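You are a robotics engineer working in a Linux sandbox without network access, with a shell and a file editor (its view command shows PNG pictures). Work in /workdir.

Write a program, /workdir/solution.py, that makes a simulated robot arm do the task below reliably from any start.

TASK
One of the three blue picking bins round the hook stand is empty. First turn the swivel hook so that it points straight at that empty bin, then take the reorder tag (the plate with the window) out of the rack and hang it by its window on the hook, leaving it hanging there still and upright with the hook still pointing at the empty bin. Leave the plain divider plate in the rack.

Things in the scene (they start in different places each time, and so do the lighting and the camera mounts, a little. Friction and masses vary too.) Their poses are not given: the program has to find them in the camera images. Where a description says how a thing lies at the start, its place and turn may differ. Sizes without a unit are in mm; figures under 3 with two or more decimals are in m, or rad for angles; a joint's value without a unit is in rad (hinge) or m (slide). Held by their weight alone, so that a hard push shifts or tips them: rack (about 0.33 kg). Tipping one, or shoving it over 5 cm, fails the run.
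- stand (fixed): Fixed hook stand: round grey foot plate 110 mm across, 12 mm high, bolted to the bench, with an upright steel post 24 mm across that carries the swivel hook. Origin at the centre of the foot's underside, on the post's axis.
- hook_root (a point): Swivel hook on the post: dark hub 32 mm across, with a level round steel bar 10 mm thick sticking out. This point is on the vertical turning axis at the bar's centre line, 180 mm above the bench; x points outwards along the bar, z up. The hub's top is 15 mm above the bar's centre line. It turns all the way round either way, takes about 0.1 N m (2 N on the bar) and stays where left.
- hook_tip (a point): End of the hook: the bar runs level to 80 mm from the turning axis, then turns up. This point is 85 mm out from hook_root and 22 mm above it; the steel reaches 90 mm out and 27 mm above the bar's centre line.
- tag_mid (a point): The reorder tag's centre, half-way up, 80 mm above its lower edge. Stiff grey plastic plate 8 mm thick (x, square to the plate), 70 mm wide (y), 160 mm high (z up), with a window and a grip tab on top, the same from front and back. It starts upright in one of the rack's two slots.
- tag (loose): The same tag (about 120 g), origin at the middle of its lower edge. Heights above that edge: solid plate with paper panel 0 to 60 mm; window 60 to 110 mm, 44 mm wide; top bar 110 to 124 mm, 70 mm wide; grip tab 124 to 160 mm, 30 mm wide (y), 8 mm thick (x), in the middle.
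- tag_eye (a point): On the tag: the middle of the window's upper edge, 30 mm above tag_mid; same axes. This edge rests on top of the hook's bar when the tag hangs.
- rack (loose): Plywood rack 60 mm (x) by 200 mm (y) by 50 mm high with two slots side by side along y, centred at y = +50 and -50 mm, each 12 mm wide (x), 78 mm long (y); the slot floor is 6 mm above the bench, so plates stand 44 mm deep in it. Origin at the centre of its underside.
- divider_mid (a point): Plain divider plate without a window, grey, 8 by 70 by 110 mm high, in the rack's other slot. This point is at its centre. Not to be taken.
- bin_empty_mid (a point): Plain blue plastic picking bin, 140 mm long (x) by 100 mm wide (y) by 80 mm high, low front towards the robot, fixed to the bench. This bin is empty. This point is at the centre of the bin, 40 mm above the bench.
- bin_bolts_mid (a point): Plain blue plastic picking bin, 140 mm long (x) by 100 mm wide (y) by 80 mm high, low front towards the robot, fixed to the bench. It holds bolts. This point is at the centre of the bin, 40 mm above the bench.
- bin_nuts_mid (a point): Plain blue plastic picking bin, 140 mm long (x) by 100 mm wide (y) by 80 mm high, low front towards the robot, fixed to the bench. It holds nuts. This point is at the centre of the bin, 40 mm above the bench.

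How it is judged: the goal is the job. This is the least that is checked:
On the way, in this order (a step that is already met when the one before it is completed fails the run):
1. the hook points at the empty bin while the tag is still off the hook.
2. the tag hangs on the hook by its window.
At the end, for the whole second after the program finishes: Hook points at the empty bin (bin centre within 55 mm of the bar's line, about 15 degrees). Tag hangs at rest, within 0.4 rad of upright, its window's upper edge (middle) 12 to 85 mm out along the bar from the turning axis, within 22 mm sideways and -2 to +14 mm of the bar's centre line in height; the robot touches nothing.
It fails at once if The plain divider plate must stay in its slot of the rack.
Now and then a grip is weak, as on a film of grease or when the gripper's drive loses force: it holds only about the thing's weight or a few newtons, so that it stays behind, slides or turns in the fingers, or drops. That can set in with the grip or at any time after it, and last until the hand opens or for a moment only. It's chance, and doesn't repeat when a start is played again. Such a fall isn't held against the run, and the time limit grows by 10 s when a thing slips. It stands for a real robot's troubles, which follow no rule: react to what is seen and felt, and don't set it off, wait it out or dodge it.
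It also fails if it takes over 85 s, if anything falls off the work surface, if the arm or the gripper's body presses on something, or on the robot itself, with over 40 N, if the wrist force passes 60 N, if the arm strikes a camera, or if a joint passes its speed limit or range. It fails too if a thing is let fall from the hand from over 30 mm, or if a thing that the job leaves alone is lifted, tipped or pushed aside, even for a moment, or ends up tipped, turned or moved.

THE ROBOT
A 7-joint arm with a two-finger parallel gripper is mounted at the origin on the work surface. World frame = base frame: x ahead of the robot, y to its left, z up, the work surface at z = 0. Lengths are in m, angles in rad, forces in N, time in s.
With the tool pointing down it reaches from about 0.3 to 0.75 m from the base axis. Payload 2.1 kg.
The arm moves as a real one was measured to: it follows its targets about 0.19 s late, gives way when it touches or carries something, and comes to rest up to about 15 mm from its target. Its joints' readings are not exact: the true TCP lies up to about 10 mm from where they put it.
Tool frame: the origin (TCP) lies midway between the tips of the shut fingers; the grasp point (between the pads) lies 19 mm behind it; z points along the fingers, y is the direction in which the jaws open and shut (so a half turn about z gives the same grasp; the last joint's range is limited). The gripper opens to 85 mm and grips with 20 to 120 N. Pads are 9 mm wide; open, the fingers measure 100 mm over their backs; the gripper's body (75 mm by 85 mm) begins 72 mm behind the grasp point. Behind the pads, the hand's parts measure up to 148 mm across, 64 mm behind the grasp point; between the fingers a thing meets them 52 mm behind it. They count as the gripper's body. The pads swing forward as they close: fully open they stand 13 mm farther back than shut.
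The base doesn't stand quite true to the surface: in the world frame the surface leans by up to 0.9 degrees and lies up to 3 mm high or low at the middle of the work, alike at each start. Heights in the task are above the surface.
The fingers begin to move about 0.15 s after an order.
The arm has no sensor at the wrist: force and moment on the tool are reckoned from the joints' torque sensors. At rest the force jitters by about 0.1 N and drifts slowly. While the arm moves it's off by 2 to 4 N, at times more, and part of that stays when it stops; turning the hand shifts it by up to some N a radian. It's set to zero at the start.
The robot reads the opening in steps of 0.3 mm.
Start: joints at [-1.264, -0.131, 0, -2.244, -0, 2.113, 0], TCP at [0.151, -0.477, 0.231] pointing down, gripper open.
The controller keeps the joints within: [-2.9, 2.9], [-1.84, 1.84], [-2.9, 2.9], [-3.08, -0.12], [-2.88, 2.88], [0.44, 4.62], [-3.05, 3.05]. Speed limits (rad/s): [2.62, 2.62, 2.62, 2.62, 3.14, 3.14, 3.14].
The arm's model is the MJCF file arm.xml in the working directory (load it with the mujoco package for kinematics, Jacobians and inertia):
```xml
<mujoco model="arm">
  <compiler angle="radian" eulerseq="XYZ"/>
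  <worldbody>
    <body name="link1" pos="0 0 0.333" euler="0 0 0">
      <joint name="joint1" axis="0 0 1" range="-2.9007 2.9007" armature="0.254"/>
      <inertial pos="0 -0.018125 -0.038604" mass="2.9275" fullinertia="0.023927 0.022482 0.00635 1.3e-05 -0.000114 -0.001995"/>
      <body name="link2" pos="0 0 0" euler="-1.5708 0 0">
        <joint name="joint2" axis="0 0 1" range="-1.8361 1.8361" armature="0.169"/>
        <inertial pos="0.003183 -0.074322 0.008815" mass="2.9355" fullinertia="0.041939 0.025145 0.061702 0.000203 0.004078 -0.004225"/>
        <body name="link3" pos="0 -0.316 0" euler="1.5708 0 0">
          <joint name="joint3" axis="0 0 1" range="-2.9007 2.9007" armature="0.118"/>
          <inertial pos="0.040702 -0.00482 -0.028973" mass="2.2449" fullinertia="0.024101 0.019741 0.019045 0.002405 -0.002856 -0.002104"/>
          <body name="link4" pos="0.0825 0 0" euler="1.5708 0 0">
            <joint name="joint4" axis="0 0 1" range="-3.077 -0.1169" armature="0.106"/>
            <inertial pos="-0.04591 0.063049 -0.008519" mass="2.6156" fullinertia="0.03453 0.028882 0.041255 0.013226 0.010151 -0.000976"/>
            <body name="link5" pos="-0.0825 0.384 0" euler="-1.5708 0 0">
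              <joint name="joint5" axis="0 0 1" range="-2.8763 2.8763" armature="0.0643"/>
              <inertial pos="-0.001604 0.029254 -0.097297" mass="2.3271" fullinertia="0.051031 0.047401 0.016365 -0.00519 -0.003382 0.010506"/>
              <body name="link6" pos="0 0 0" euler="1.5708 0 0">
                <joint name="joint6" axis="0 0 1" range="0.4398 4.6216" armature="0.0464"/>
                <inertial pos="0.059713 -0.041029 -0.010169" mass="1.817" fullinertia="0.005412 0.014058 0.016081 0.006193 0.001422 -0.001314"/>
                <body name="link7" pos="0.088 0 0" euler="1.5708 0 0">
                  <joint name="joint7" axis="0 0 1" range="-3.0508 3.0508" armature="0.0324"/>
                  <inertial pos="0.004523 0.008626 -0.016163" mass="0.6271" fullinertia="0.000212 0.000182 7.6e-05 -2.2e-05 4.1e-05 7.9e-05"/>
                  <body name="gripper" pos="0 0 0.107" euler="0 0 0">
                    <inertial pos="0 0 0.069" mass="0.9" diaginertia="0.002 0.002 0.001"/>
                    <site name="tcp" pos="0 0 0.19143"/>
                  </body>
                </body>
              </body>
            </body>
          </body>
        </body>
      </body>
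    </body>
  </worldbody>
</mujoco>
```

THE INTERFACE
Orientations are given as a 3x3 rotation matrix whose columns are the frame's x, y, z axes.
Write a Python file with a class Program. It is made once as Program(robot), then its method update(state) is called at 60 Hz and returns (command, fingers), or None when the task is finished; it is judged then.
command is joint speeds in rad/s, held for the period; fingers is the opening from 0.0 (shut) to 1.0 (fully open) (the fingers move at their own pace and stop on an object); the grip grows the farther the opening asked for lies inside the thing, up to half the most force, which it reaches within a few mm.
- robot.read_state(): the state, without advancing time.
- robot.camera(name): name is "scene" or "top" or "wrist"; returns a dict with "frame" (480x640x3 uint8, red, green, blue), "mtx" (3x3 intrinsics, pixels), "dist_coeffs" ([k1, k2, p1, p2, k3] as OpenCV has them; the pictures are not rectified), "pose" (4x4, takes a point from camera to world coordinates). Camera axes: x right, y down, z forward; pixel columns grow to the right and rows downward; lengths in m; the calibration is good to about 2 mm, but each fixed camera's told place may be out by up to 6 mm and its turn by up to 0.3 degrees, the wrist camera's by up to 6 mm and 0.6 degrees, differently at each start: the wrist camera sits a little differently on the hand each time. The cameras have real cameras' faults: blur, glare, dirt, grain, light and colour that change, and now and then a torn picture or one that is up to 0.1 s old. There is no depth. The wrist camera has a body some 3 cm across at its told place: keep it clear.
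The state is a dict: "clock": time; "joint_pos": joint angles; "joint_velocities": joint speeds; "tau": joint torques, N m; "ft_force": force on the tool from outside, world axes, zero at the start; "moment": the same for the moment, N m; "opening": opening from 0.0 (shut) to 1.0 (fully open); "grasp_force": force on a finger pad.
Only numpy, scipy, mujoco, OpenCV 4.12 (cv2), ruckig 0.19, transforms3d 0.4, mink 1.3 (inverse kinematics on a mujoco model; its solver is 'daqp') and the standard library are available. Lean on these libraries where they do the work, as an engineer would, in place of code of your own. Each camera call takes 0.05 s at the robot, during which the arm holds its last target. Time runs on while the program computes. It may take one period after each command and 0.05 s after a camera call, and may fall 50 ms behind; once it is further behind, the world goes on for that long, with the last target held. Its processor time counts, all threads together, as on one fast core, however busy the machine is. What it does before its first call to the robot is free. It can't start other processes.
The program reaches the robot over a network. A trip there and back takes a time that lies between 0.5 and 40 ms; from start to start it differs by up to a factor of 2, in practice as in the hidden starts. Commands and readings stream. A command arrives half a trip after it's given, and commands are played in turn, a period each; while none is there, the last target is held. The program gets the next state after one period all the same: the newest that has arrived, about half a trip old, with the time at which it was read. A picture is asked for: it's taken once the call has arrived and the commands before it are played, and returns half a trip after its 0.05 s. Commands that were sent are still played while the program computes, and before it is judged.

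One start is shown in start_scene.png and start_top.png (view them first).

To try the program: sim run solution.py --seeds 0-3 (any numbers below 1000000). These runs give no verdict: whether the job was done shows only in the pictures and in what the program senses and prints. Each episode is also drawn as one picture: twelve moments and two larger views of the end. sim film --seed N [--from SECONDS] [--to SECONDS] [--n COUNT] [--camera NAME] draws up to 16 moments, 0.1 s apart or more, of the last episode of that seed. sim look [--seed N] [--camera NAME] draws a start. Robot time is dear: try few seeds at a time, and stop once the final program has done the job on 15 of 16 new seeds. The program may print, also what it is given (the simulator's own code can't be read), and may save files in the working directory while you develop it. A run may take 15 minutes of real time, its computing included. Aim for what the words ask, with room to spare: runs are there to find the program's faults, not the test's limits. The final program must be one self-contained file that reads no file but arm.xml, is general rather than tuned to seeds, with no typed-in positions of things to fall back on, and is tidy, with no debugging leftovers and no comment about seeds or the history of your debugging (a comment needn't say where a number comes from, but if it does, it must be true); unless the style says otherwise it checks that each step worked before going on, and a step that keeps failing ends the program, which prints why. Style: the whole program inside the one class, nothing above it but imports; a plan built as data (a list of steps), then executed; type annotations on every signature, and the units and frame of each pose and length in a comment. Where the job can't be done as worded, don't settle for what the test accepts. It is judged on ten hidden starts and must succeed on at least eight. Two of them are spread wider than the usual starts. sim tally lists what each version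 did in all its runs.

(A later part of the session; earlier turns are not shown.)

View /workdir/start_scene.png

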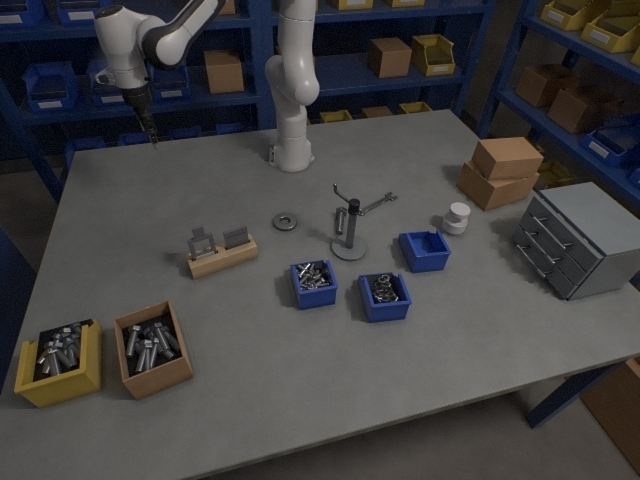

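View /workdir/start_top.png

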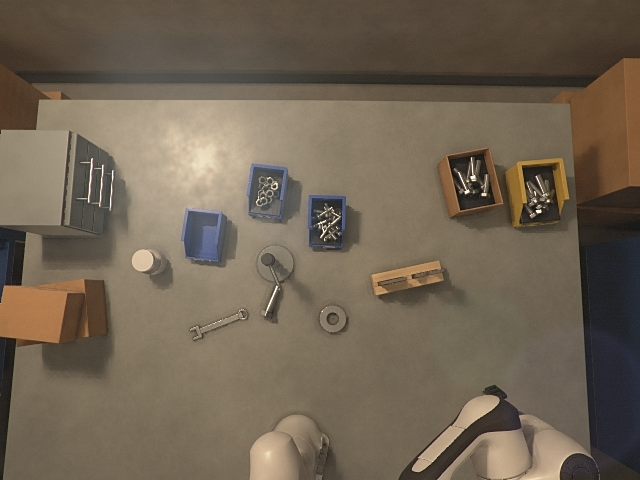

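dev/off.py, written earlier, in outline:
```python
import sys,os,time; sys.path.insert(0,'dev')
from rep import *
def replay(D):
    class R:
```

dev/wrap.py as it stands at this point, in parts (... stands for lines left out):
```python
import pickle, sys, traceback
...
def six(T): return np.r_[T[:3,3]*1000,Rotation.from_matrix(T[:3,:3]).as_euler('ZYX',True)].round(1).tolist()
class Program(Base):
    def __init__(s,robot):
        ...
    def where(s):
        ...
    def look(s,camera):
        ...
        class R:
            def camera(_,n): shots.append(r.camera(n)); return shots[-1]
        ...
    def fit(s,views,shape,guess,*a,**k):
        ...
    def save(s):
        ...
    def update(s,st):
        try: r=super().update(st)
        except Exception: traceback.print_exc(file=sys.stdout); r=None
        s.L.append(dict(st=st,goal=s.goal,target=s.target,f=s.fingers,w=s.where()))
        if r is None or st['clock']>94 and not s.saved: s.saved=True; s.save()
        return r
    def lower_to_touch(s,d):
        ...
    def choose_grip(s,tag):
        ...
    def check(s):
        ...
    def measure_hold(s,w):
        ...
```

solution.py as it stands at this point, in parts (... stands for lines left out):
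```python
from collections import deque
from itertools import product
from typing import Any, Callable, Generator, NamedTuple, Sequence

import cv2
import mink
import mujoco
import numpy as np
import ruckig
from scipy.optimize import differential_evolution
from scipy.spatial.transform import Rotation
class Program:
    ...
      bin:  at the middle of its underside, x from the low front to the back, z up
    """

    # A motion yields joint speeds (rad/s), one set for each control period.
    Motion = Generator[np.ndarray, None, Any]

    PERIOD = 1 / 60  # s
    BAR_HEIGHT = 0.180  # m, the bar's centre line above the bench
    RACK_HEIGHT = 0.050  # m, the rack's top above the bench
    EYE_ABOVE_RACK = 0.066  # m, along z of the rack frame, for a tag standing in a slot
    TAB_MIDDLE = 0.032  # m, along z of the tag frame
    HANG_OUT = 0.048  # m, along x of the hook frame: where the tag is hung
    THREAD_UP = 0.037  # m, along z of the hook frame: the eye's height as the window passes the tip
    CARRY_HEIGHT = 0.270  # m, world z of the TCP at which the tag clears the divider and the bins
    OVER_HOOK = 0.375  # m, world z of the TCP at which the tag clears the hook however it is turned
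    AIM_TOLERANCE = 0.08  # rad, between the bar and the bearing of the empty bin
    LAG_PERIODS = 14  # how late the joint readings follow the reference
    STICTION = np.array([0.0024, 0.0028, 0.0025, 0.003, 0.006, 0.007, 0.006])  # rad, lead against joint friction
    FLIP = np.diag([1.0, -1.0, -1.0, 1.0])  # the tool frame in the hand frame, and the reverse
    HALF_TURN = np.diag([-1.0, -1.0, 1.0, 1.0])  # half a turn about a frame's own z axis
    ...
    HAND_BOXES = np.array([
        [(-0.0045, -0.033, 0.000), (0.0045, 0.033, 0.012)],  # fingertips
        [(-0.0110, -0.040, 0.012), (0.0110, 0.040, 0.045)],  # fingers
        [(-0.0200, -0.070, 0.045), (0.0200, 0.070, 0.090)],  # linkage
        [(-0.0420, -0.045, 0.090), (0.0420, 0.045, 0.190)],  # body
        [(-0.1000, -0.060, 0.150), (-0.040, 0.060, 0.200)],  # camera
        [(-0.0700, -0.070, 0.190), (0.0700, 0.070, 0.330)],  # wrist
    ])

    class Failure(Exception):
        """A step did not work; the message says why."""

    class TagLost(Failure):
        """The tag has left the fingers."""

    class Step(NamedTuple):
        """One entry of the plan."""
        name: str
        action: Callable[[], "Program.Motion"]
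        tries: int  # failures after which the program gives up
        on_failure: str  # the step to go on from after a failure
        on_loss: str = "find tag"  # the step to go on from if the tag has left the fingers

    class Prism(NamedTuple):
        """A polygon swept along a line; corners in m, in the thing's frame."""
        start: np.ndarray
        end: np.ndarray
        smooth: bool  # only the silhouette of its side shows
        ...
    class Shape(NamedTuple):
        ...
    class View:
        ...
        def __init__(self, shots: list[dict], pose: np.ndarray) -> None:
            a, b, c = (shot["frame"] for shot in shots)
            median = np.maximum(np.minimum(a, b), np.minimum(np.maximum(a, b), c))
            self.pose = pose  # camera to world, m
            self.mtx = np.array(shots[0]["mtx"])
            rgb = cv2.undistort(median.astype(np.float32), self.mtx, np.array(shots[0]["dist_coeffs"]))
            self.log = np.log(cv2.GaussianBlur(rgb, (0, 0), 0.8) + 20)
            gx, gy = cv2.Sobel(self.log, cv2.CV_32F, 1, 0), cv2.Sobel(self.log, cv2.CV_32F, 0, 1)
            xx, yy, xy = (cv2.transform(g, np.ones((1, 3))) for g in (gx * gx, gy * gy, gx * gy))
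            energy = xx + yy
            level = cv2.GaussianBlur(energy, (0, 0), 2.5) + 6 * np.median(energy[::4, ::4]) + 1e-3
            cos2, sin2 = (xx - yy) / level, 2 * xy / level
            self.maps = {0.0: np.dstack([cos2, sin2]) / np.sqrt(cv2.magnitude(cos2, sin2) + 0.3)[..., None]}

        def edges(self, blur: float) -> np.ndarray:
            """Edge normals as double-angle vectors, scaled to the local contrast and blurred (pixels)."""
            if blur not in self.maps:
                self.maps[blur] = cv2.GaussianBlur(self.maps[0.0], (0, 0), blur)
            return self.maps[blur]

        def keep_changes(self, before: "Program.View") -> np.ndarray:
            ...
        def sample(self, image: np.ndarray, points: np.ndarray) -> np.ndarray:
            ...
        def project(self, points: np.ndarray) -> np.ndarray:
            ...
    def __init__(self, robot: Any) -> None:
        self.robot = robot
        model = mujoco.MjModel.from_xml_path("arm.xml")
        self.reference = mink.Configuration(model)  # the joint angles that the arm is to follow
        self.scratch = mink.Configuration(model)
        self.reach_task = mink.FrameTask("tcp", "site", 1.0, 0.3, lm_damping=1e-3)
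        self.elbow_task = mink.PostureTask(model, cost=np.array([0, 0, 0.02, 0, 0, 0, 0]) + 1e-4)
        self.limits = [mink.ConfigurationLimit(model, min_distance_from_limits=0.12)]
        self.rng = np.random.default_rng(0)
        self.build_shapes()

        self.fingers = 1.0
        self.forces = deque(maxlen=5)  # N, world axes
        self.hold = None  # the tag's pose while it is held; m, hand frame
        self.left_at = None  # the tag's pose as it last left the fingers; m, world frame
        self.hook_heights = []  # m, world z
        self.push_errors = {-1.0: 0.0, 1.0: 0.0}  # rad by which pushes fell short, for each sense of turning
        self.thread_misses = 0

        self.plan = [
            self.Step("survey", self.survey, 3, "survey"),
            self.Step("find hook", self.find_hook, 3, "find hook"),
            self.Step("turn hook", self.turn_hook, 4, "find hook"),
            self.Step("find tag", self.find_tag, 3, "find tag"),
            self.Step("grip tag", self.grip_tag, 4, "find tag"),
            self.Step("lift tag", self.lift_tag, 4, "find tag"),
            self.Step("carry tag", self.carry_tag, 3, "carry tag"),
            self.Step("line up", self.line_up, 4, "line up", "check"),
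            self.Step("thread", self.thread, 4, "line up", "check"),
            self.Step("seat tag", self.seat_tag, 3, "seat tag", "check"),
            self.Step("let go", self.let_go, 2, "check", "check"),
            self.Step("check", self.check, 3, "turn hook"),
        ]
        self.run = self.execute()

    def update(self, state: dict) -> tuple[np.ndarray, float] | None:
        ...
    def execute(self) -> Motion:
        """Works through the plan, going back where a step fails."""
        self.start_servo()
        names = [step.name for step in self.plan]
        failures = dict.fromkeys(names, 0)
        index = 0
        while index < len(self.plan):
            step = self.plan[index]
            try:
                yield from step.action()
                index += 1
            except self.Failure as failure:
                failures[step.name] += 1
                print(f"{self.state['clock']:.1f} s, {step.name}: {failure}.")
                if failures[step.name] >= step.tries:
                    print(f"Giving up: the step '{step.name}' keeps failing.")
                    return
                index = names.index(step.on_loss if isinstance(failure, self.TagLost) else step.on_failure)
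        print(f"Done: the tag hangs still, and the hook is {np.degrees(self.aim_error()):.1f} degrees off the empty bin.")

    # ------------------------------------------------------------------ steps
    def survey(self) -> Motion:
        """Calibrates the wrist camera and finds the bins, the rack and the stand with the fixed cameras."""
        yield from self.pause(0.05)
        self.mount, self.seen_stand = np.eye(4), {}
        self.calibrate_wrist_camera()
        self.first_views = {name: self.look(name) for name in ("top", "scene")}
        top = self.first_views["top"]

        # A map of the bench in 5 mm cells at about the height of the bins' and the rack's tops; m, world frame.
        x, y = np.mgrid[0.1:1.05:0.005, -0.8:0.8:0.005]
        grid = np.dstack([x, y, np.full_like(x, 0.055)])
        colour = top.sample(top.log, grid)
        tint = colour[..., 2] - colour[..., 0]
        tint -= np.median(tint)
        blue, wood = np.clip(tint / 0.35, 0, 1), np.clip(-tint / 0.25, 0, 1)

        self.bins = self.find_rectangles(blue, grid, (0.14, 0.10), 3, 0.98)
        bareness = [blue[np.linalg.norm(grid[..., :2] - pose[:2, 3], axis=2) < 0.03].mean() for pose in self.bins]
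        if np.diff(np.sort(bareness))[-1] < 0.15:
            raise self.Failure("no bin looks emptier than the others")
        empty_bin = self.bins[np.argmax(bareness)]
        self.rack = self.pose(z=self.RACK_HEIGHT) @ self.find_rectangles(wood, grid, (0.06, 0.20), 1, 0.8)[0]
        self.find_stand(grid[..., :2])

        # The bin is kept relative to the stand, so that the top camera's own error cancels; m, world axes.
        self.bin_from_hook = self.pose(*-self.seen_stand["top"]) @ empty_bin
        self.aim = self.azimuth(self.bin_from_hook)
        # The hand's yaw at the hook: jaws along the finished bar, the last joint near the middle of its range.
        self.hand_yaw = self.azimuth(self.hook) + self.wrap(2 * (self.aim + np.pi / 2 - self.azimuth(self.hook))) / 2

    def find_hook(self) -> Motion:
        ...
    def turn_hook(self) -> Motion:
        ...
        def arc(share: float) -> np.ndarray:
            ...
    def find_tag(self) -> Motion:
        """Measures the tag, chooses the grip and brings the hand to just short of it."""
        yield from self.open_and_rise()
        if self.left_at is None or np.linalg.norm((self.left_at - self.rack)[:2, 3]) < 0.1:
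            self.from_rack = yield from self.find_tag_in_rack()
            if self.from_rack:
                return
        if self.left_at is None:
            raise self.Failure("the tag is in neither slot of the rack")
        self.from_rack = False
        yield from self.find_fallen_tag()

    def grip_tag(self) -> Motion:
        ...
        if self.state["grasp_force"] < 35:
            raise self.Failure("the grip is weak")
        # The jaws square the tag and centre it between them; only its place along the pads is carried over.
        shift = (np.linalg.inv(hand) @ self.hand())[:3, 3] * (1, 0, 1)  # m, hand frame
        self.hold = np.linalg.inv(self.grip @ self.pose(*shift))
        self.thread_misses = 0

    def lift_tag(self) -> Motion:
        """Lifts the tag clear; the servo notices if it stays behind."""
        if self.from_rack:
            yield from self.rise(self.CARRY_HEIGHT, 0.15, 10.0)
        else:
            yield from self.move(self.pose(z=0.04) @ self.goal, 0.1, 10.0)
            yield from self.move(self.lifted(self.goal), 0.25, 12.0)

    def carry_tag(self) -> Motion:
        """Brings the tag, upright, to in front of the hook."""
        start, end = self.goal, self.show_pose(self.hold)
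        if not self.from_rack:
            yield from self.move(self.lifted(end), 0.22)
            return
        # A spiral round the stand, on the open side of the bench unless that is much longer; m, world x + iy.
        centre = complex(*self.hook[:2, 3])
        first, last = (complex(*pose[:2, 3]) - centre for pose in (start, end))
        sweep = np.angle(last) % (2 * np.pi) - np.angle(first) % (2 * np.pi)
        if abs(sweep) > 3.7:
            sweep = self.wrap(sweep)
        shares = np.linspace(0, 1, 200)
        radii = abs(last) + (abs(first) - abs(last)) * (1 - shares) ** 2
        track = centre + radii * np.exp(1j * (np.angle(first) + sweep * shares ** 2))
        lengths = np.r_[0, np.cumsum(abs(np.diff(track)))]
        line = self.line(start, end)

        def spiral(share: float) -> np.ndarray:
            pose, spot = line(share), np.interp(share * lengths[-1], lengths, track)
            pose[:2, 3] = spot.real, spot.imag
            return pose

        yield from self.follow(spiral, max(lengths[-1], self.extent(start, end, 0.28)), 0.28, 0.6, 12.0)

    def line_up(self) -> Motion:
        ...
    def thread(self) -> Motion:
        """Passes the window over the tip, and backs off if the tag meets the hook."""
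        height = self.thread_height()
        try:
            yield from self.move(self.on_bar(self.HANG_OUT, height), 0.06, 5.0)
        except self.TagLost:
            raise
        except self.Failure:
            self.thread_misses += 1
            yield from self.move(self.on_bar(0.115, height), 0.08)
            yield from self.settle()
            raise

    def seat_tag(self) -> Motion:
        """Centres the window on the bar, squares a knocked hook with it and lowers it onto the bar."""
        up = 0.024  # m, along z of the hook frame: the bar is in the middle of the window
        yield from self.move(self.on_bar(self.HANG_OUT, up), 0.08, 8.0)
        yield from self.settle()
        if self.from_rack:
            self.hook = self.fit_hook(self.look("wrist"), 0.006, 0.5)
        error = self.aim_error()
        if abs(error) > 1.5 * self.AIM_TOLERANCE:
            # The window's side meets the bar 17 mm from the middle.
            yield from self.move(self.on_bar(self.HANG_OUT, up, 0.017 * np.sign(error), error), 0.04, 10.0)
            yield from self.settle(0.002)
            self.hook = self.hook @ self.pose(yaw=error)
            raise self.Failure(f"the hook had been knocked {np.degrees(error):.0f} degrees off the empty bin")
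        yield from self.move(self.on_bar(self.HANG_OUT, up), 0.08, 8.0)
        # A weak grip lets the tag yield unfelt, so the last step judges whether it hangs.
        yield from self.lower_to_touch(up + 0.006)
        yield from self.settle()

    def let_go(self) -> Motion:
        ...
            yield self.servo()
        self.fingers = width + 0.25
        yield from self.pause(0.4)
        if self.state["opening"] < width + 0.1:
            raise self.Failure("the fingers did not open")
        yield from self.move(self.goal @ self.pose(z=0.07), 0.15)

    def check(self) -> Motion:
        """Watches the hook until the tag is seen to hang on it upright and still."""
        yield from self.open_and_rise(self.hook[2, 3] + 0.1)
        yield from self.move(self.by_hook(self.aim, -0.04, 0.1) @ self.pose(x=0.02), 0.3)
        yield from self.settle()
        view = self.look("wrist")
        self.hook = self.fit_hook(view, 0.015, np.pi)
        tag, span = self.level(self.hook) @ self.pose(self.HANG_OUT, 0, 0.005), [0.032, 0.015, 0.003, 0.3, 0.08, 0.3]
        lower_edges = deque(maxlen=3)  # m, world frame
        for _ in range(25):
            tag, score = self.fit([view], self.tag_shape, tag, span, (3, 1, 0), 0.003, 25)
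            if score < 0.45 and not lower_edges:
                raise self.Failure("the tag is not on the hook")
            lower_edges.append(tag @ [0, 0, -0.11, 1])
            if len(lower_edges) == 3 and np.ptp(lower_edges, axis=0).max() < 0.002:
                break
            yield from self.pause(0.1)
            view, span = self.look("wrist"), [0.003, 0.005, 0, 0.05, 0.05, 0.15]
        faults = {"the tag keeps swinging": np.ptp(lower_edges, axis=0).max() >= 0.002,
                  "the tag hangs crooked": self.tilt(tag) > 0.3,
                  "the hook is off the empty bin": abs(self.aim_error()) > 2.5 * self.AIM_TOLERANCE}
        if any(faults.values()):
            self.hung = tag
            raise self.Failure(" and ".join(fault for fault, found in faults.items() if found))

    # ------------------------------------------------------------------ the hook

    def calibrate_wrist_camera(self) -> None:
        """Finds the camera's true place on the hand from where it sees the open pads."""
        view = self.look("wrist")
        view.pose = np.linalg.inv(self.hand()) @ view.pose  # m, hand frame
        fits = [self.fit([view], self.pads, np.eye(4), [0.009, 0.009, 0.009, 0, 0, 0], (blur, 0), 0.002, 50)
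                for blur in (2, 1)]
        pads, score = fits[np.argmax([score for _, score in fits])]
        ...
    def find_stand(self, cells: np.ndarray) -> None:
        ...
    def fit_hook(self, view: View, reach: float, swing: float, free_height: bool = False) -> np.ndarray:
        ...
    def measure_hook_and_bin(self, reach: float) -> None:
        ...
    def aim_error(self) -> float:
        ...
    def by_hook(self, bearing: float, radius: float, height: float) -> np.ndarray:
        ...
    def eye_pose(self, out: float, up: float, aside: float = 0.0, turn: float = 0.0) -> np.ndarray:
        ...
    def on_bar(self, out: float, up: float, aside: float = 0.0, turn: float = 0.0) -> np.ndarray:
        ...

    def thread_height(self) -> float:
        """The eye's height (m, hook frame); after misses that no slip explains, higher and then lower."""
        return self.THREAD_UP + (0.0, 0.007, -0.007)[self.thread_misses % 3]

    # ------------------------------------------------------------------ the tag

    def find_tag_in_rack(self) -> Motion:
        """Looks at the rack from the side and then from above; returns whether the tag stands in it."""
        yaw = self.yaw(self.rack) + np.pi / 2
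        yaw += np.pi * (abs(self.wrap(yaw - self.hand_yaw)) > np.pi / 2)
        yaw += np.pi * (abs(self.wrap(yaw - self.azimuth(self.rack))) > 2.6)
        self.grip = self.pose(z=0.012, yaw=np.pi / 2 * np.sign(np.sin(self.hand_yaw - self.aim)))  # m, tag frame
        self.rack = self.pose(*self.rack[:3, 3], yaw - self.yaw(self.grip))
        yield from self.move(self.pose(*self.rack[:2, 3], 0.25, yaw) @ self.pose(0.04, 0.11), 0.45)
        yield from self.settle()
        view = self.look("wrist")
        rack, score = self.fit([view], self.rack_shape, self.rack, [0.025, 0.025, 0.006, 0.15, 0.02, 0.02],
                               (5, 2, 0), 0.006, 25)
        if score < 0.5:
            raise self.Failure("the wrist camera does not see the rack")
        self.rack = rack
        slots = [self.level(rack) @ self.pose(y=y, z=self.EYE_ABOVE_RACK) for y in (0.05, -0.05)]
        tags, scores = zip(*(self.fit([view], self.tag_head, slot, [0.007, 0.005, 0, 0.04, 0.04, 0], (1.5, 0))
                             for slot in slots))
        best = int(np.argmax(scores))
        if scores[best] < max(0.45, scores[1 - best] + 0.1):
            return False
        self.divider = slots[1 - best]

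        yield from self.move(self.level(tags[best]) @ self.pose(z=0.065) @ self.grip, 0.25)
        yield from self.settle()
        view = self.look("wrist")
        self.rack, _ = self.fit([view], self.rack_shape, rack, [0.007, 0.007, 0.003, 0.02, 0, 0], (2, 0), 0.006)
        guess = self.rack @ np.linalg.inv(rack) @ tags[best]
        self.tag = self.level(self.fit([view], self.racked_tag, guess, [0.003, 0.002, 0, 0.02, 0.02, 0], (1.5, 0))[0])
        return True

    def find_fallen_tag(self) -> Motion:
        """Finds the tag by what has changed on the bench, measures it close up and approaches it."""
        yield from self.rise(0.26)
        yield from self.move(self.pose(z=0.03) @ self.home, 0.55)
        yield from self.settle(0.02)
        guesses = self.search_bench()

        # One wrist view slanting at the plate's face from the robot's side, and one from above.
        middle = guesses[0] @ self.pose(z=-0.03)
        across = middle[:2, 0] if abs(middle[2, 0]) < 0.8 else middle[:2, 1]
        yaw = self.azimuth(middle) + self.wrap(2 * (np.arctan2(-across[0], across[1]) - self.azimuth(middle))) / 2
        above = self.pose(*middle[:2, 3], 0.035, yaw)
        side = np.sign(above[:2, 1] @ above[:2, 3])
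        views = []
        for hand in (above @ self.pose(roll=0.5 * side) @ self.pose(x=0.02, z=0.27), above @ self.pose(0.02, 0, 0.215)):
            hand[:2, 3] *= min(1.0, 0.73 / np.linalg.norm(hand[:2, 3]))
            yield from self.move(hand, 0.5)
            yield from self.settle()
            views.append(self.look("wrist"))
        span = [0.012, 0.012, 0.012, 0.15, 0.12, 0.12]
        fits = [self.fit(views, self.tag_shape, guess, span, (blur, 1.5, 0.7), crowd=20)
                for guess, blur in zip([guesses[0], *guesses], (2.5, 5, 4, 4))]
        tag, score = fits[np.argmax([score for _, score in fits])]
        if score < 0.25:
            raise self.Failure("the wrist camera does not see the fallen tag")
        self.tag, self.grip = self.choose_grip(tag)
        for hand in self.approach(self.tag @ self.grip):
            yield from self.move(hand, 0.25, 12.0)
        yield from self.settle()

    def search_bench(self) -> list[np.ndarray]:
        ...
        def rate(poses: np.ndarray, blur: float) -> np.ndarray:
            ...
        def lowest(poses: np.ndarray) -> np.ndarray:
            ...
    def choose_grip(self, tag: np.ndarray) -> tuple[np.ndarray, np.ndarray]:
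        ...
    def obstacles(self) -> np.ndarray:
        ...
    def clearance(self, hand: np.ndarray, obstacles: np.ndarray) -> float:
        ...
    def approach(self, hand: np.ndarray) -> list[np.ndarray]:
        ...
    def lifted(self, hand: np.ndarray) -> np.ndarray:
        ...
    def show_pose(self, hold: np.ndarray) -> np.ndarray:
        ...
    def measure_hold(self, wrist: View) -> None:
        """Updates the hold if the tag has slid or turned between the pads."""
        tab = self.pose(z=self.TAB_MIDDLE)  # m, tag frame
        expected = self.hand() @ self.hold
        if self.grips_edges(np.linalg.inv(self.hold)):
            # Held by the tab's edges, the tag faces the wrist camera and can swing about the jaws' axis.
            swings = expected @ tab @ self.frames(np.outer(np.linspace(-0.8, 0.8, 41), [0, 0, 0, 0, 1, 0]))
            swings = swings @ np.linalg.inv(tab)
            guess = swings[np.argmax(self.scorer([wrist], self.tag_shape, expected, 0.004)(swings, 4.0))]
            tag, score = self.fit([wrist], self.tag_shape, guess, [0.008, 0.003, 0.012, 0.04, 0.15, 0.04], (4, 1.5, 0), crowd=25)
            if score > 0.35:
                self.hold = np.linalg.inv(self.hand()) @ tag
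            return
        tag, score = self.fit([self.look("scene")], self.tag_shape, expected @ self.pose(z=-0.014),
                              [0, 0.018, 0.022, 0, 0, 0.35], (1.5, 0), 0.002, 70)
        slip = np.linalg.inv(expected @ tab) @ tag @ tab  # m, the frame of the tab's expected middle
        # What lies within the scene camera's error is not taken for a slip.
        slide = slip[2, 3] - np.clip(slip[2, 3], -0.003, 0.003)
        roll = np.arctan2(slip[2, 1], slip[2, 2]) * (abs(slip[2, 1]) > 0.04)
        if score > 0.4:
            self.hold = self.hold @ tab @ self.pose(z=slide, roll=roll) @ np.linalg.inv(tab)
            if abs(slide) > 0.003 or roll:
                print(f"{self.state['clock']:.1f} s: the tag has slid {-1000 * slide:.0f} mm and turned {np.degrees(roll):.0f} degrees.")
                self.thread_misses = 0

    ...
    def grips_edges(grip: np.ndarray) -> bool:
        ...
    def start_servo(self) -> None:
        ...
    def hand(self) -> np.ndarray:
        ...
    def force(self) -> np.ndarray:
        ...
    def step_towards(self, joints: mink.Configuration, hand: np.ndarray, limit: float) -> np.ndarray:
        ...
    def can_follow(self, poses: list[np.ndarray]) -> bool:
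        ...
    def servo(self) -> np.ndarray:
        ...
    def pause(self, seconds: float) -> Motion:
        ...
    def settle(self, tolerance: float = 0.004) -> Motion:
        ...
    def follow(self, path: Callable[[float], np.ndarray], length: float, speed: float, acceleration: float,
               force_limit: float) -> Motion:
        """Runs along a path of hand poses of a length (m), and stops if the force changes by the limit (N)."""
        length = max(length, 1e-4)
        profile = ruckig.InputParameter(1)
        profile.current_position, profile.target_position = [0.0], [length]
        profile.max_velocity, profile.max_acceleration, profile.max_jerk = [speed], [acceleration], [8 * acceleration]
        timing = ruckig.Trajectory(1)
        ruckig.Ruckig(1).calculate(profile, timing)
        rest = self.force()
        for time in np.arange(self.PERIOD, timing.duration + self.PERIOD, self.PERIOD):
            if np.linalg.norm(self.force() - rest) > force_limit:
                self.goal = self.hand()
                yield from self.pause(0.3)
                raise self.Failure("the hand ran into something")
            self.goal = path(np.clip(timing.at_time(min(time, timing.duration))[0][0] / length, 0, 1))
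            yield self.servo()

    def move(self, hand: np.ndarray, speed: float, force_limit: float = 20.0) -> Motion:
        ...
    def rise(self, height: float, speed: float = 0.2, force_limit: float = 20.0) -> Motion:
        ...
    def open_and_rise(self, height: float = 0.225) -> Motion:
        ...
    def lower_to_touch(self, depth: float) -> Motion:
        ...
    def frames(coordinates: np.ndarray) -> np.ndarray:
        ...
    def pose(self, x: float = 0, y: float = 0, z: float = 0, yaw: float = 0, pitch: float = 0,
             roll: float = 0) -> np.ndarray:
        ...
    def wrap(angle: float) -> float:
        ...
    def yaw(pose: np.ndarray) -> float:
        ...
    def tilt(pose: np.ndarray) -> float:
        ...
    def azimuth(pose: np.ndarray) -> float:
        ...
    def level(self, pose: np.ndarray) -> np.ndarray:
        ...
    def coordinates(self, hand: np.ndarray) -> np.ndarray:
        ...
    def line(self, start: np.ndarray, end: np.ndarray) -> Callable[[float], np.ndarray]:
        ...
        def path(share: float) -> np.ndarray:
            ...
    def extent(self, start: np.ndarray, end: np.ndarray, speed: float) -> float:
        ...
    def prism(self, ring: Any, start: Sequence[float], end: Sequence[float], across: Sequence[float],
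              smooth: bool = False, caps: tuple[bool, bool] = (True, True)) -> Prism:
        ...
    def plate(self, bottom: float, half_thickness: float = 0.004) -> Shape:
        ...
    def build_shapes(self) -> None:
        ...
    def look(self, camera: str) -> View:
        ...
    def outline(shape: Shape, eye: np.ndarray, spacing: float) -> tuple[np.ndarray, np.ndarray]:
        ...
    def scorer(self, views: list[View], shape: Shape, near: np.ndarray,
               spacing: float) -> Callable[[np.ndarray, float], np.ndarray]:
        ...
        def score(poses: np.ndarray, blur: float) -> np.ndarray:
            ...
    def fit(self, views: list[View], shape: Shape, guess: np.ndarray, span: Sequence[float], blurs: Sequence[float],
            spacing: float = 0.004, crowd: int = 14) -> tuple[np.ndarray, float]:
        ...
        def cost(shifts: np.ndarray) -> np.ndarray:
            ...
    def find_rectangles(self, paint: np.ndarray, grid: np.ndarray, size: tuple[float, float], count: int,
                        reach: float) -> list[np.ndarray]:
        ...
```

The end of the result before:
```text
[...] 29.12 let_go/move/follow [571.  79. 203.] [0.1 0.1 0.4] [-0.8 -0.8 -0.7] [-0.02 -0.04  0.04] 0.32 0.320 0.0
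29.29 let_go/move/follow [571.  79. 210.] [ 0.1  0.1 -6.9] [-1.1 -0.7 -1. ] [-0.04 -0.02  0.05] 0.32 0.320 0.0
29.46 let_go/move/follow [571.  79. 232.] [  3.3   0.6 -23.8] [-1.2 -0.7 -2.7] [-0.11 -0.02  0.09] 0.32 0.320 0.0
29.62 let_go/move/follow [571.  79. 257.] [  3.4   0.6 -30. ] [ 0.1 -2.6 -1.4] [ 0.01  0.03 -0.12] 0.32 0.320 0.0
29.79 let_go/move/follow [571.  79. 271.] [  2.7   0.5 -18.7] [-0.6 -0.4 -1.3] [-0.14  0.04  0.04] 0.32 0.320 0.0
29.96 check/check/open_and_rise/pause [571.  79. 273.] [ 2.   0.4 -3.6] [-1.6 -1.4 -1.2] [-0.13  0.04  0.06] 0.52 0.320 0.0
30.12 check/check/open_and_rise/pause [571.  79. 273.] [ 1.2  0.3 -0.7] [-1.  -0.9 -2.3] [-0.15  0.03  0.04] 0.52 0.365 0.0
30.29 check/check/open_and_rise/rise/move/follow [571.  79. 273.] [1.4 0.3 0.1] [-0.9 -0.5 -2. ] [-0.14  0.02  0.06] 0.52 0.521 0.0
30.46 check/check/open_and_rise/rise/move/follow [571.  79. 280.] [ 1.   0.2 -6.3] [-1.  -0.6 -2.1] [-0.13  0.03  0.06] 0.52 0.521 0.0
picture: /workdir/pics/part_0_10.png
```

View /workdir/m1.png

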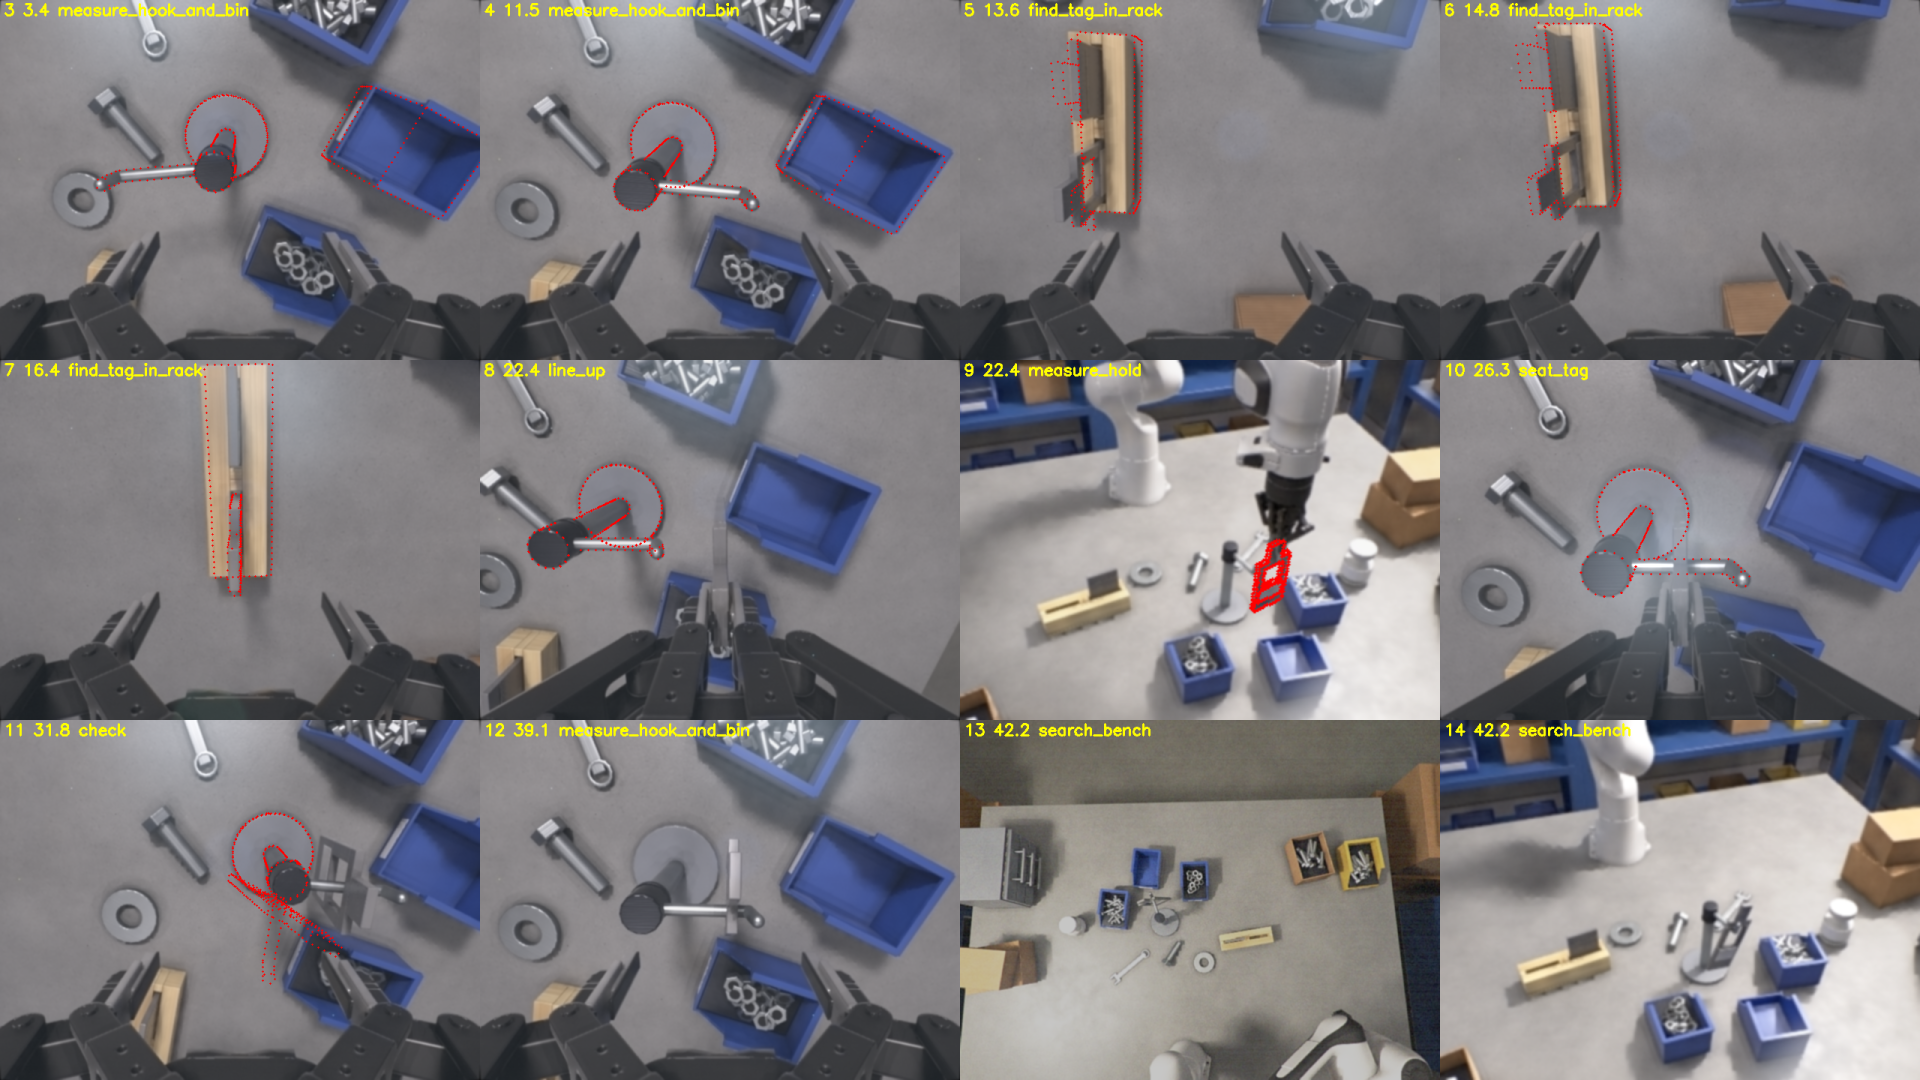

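```bash
cd /workdir; python3 - <<'E'
s=open('solution.py').read()
def sub(a,b,new):
    global s
    i=s.index(a);j=s.index(b,i);s=s[:i]+new+s[j:]
def rep(a,b):
    global s
    assert a in s,a; s=s.replace(a,b)
rep("from collections import deque\n","from collections import deque\nfrom copy import copy\n")
sub("            gx, gy = cv2.Sobel(self.log","        def edges(",'''            self.trace(self.log)

        def trace(self, image: np.ndarray) -> None:
            """Makes the edge map from an image of three channels."""
            gx, gy = cv2.Sobel(image, cv2.CV_32F, 1, 0), cv2.Sobel(image, cv2.CV_32F, 0, 1)
            xx, yy, xy = (cv2.transform(g, np.ones((1, 3))) for g in (gx * gx, gy * gy, gx * gy))
            energy = xx + yy
            level = cv2.GaussianBlur(energy, (0, 0), 2.5) + 6 * np.median(energy[::4, ::4]) + 1e-3
            cos2, sin2 = (xx - yy) / level, 2 * xy / level
            self.maps = {0.0: np.dstack([cos2, sin2]) / np.sqrt(cv2.magnitude(cos2, sin2) + 0.3)[..., None]}

        def wood_only(self) -> "Program.View":
            """This view with only the edges of what is warmer in colour than the bench, so without shadows."""
            warmth = cv2.GaussianBlur(self.log[..., 0] - self.log[..., 2], (0, 0), 1.0)
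            wood = 0.1 * np.clip((warmth - np.median(warmth) - 0.07) / 0.16, 0, 1)
            view = copy(self)
            view.trace(np.dstack([wood] * 3))
            return view

''')
rep('"""The tag has left the fingers."""','"""The tag is not where the step took it to be."""')
rep("# the step to go on from if the tag has left the fingers","# the step to go on from if the tag is somewhere else")
rep('''self.Step("find tag", self.find_tag, 3, "find tag"),''','''self.Step("find tag", self.find_tag, 4, "find tag", "check"),''')
rep('''            self.Step("seat tag"''','''            self.Step("retake tag", self.retake_tag, 2, "check", "check"),\n            self.Step("seat tag"''')
rep('''self.check, 3, "turn hook"),''','''self.check, 4, "retake tag", "turn hook"),''')
rep('''                if failures[step.name] >= step.tries:
                    print(f"Giving up: the step '{step.name}' keeps failing.")
                    return
''','''                if failures[step.name] >= step.tries:
                    print(f"Giving up: the step '{step.name}' keeps failing.")
                    return
                if self.state["clock"] > self.LAST_RETRY:
                    print("Giving up: there is no time for another try.")
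                    return
''')
rep("    BAR_HEIGHT = 0.180","    LAST_RETRY = 78.0  # s\n    BAR_HEIGHT = 0.180")
rep('''        self.rack = self.pose(z=self.RACK_HEIGHT) @ self.find_rectangles(wood, grid, (0.06, 0.20), 1, 0.8)[0]
''','''        self.rack = self.pose(z=self.RACK_HEIGHT) @ self.find_rectangles(wood, grid, (0.06, 0.20), 1, 0.8)[0]
        self.rack, _ = self.fit([top.wood_only()], self.rack_shape, self.rack, [0.008, 0.008, 0, 0.15, 0, 0], (1.5,))
''')
sub("    def lift_tag","    def carry_tag",'''    def lift_tag(self) -> Motion:
        """Lifts the tag clear, or sets it back if it catches; the servo notices if it stays behind."""
        start = self.goal
        try:
            if self.from_rack:
                yield from self.rise(self.CARRY_HEIGHT, 0.15, 10.0)
            else:
                yield from self.move(self.pose(z=0.04) @ start, 0.08, 8.0)
                yield from self.move(self.lifted(self.goal), 0.2, 10.0)
        except self.Blocked:
            yield from self.move(start, 0.08, 25.0)
            raise

''')
rep('''    class TagLost(Failure):''','''    class Blocked(Failure):
        """The hand or the tag has run into something."""

    class TagLost(Failure):''')
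rep('raise self.Failure("the hand ran into something")','raise self.Blocked("the hand ran into something")')
rep('''        except self.TagLost:
            raise
        except self.Failure:
''','''        except self.Blocked:
''')
rep('''    def seat_tag(self)''','''    def retake_tag(self) -> Motion:
        """Grips a tag that hangs badly, so that it can be seated afresh."""
        if self.hold is None:
            self.grip, self.from_rack = self.upright_grip(), True
            yield from self.move(self.tag @ self.pose(z=0.07) @ self.grip, 0.25)
            yield from self.settle()
            yield from self.grip_tag()

    def seat_tag(self)''')
rep('''        self.grip = self.pose(z=0.012, yaw=np.pi / 2 * np.sign(np.sin(self.hand_yaw - self.aim)))  # m, tag frame
''','''        self.grip = self.upright_grip()
''')
rep('''    def find_tag_in_rack(self)''','''    def upright_grip(self) -> np.ndarray:
        """The hand pose (m, tag frame) that takes the tab by its faces from straight above."""
        return self.pose(z=0.012, yaw=np.pi / 2 * np.sign(np.sin(self.hand_yaw - self.aim)))

    def fit_rack(self, view: View, reach: float, lean: float) -> np.ndarray:
        """The rack's pose in a wrist view, within a reach (m) and a lean (rad) of the last one."""
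        span = [reach, reach, 0.003, 6 * reach, 0, 0]
        rack, score = self.fit([view.wood_only()], self.rack_shape, self.rack, span, (6, 2), 0.006, 25)
        if score < 0.3:
            raise self.Failure("the wrist camera does not see the rack")
        return self.fit([view], self.rack_shape, rack, [0.0015, 0.0015, 0.003, 0.01, lean, lean], (1, 0), 0.006)[0]

    def find_tag_in_rack(self)''')
sub("        rack, score = self.fit([view], self.rack_shape, self.rack, [0.025","        slots = [","        rack = self.rack = self.fit_rack(view, 0.025, 0.015)\n")
rep("self.rack, _ = self.fit([view], self.rack_shape, rack, [0.007, 0.007, 0.003, 0.02, 0, 0], (2, 0), 0.006)","self.rack = self.fit_rack(view, 0.01, 0.0)")
rep('''            raise self.Failure("the wrist camera does not see the fallen tag")
''','''            raise self.Failure("the wrist camera does not see the fallen tag")
        if np.linalg.norm((tag - self.eye_pose(self.HANG_OUT, 0.005))[:3, 3]) < 0.04:
            raise self.TagLost("the tag has caught on the hook")
''')
sub("    def check(self)","    # ------------------------------------------------------------------ the hook",'''    def check(self) -> Motion:
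        """Measures the bar from above, then watches from the side until the tag hangs upright and still."""
        yield from self.open_and_rise(self.hook[2, 3] + 0.09)
        yield from self.move(self.by_hook(self.aim, self.HANG_OUT, 0.1) @ self.pose(x=0.01), 0.3)
        yield from self.settle()
        self.hook = self.fit_hook(self.look("wrist"), 0.01, 1.0)
        yield from self.move(self.by_hook(self.yaw(self.hook), -0.05, 0.11) @ self.pose(x=0.02), 0.3)
        yield from self.settle()
        view = self.look("wrist")
        fits = [self.fit([view], self.tag_shape, self.eye_pose(out, 0.004), [0.016, 0.015, 0.004, 0.3, 0.06, 0.3],
                         (3, 1, 0), 0.003, 20) for out in (0.028, self.HANG_OUT, 0.068)]
        self.tag, score = fits[np.argmax([score for _, score in fits])]
        if score < 0.45:
            raise self.TagLost("the tag is not on the hook")
        if self.tilt(self.tag) > 0.2:
            raise self.Failure("the tag hangs crooked")
        if abs(self.aim_error()) > 2 * self.AIM_TOLERANCE:
            raise self.Failure(f"the hook is {np.degrees(self.aim_error()):.0f} degrees off the empty bin")
        lower_edges = deque(maxlen=3)  # m, world frame
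        for _ in range(20):
            lower_edges.append(self.tag @ [0, 0, -0.11, 1])
            if len(lower_edges) == 3 and np.ptp(lower_edges, axis=0).max() < 0.0015:
                return
            yield from self.pause(0.1)
            span = [0.002, 0.004, 0, 0.04, 0.04, 0.12]
            self.tag, _ = self.fit([self.look("wrist")], self.tag_shape, self.tag, span, (2, 0.6, 0), 0.003)
        raise self.Failure("the tag keeps swinging")

''')
rep("np.clip(slip[2, 3], -0.003, 0.003)","np.clip(slip[2, 3], -0.002, 0.005)")
open('solution.py','w').write(s)
E
sed -i "s/if r is None or st\['clock'\]>94 and not s.saved: s.saved=True; s.save()/if r is None or st['clock']>83 and not s.saved: s.saved=True; s.save()/" dev/wrap.py
cat > dev/rk.py <<'E'
import sys,os,time; sys.path.insert(0,'dev')
from off import *
ims=[]
for n in ('830746','791180','937535','241014','898911','780814','498884','460580','983792','494044','745598'):
    D=load(n);Q=replay(D);ids=[i for i,S in enumerate(D['S']) if S['by'] in('grip_tag','find_tag_in_rack') and S['cam']=='wrist'];ids=ids[1:3] if n=='830746' else ids[:2];r0=Q.rack
    o=[]
    for k in range(2):
        Q.rack=r0;v=view(D,ids[0]);rack=Q.rack=Q.fit_rack(v,.025,.015)
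        fs=[Q.fit([v], Q.tag_head, Q.level(rack)@Q.pose(y=y,z=.066), [0.007, 0.005, 0, 0.04, 0.04, 0], (1.5, 0)) for y in (.05,-.05)];b=int(fs[1][1]>fs[0][1])
        v2=view(D,ids[1]);r2=Q.fit_rack(v2,.01,0);T,s=Q.fit([v2],Q.racked_tag,r2@np.linalg.inv(rack)@fs[b][0],[0.003, 0.002, 0, 0.02, 0.02, 0], (1.5, 0))
        print(n,six(r0)[:4],six(rack),six(r2)[:4],np.round([f[1] for f in fs],2),six(np.linalg.inv(Q.level(r2))@T),round(s,2))
    a=img(v);draw(v,Q.rack_shape,rack,a,sp=.006);draw(v,Q.tag_head,fs[b][0],a,col=(0,255,0));c=img(v2);draw(v2,Q.rack_shape,r2,c,sp=.006);ims.append(np.hstack([a[:420,90:290],c[:420,260:380]]))
tile(ims,6)
E
OMP_NUM_THREADS=1 timeout 300 python3 dev/rk.py
```

View /workdir/m1.png

```text
830746 [449.8, -239.7, 50.0, 7.6] [448.0, -248.1, 51.7, 7.3, 0.9, -0.8] [446.9, -249.5, 49.9, 6.9] [0.33 0.8 ] [-0.3, -50.1, 66.0, -1.1, -0.3, -0.0] 0.81
830746 [449.8, -239.7, 50.0, 7.6] [448.0, -248.2, 51.7, 7.3, 0.9, -0.9] [446.9, -249.4, 49.9, 6.9] [0.34 0.8 ] [-0.3, -50.1, 66.0, -1.1, -0.3, -0.0] 0.81
791180 [408.0, -243.6, 50.0, -6.4] [415.5, -265.4, 50.3, -7.3, 0.3, -1.1] [415.1, -265.4, 50.3, -7.4] [0.52 0.46] [0.9, 50.2, 66.0, -1.1, 1.5, -0.0] 0.79
791180 [408.0, -243.6, 50.0, -6.4] [415.5, -265.4, 50.2, -7.3, 0.3, -1.1] [415.1, -265.4, 50.2, -7.4] [0.52 0.46] [0.9, 50.1, 66.0, -1.1, 1.5, -0.0] 0.79
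937535 [464.9, -209.1, 50.0, 0.9] [466.7, -221.2, 49.7, -2.6, -1.1, 1.1] [464.2, -223.3, 49.6, -1.3] [0.97 0.37] [1.6, 52.9, 66.0, 0.5, -1.0, -0.0] 0.77
937535 [464.9, -209.1, 50.0, 0.9] [466.7, -221.1, 49.3, -2.6, -1.1, 1.1] [464.2, -223.3, 49.2, -1.3] [0.97 0.38] [1.6, 52.8, 66.0, 0.6, -1.1, -0.0] 0.76
241014 [484.9, -292.3, 50.0, 13.8] [497.3, -299.3, 50.6, 12.0, -1.1, 1.0] [487.1, -302.6, 50.8, 12.4] [0.68 0.32] [-11.2, 54.6, 65.9, 0.1, -1.5, 0.1] 0.46
241014 [484.9, -292.3, 50.0, 13.8] [497.4, -299.3, 50.6, 12.0, -1.1, 1.0] [487.1, -302.6, 50.8, 12.4] [0.41 0.32] [2.2, 53.6, 66.0, 1.0, -0.1, -0.0] 0.9
898911 [431.4, -177.1, 50.0, 12.0] [429.3, -189.6, 51.5, 11.8, 0.6, -1.1] [440.2, -184.2, 51.3, 11.9] [0.53 0.35] [8.0, 49.4, 66.0, -0.7, 0.1, 0.1] 0.6
898911 [431.4, -177.1, 50.0, 12.0] [429.4, -189.6, 51.5, 11.7, 0.7, -1.1] [440.2, -184.1, 51.3, 11.8] [0.53 0.35] [8.0, 49.4, 66.0, -0.6, 0.1, 0.1] 0.59
780814 [401.4, -234.5, 50.0, 10.5] [402.8, -250.2, 51.8, 9.3, 0.6, -0.8] [403.9, -245.9, 51.7, 9.4] [0.85 0.33] [-0.2, 50.4, 66.0, -1.2, 0.1, 0.0] 0.98
780814 [401.4, -234.5, 50.0, 10.5] [402.8, -250.2, 51.7, 9.2, 0.6, -1.0] [403.9, -245.9, 51.6, 9.4] [0.85 0.33] [-0.2, 50.4, 66.0, -1.2, 0.1, 0.0] 0.98
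498884 [498.0, -294.9, 50.0, -10.5] [502.9, -306.6, 49.4, -12.0, -1.1, 0.6] [502.9, -303.8, 49.3, -11.9] [0.66 0.29] [0.1, 51.6, 66.0, 0.3, -0.5, -0.0] 0.77
498884 [498.0, -294.9, 50.0, -10.5] [502.9, -306.2, 49.8, -12.1, -1.1, -0.6] [503.0, -303.2, 49.8, -11.9] [0.66 0.29] [0.0, 50.9, 66.0, 0.1, -0.4, -0.0] 0.81
460580 [446.0, -368.2, 50.0, -12.6] [449.9, -382.6, 45.2, -14.2, 0.0, -1.1] [449.2, -381.6, 47.8, -14.0] [0.85 0.27] [1.3, 51.9, 66.0, -0.2, -1.1, -0.0] 0.74
460580 [446.0, -368.2, 50.0, -12.6] [449.9, -382.6, 45.0, -14.2, 0.1, -1.1] [449.1, -381.6, 47.7, -14.0] [0.85 0.27] [0.6, 52.0, 66.0, -0.2, -1.7, -0.0] 0.73
983792 [494.3, -354.6, 50.0, -4.1] [494.0, -368.6, 50.0, -5.1, -1.1, 1.0] [495.2, -365.2, 50.0, -5.2] [0.86 0.46] [0.1, 52.0, 66.0, -0.7, 0.3, 0.0] 0.91
983792 [494.3, -354.6, 50.0, -4.1] [494.1, -368.5, 49.6, -5.1, -1.1, 1.1] [495.2, -365.1, 49.7, -5.2] [0.86 0.46] [0.0, 52.1, 66.0, -0.7, 0.3, 0.0] 0.92
494044 [501.2, -251.1, 50.0, -7.1] [508.2, -262.3, 49.2, -9.6, -0.8, 1.0] [508.8, -259.1, 49.4, -9.8] [0.65 0.38] [-0.2, 52.1, 66.0, -0.5, 0.9, 0.0] 1.02
494044 [501.2, -251.1, 50.0, -7.1] [508.2, -262.3, 49.2, -9.6, -0.9, 1.0] [508.8, -259.1, 49.4, -9.8] [0.65 0.4 ] [-0.2, 52.1, 66.0, -0.6, 0.9, 0.0] 1.02
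745598 [477.2, -317.7, 50.0, 12.6] [479.8, -336.0, 47.3, 10.8, -1.1, -1.1] [479.9, -337.1, 47.3, 11.4] [0.38 0.93] [1.8, -49.3, 66.0, -0.3, -0.6, -0.0] 1.09
745598 [477.2, -317.7, 50.0, 12.6] [479.9, -335.9, 47.4, 10.9, -1.1, -1.1] [479.9, -337.1, 47.4, 11.4] [0.36 0.93] [1.8, -49.3, 66.0, -0.4, -0.6, -0.0] 1.09
```

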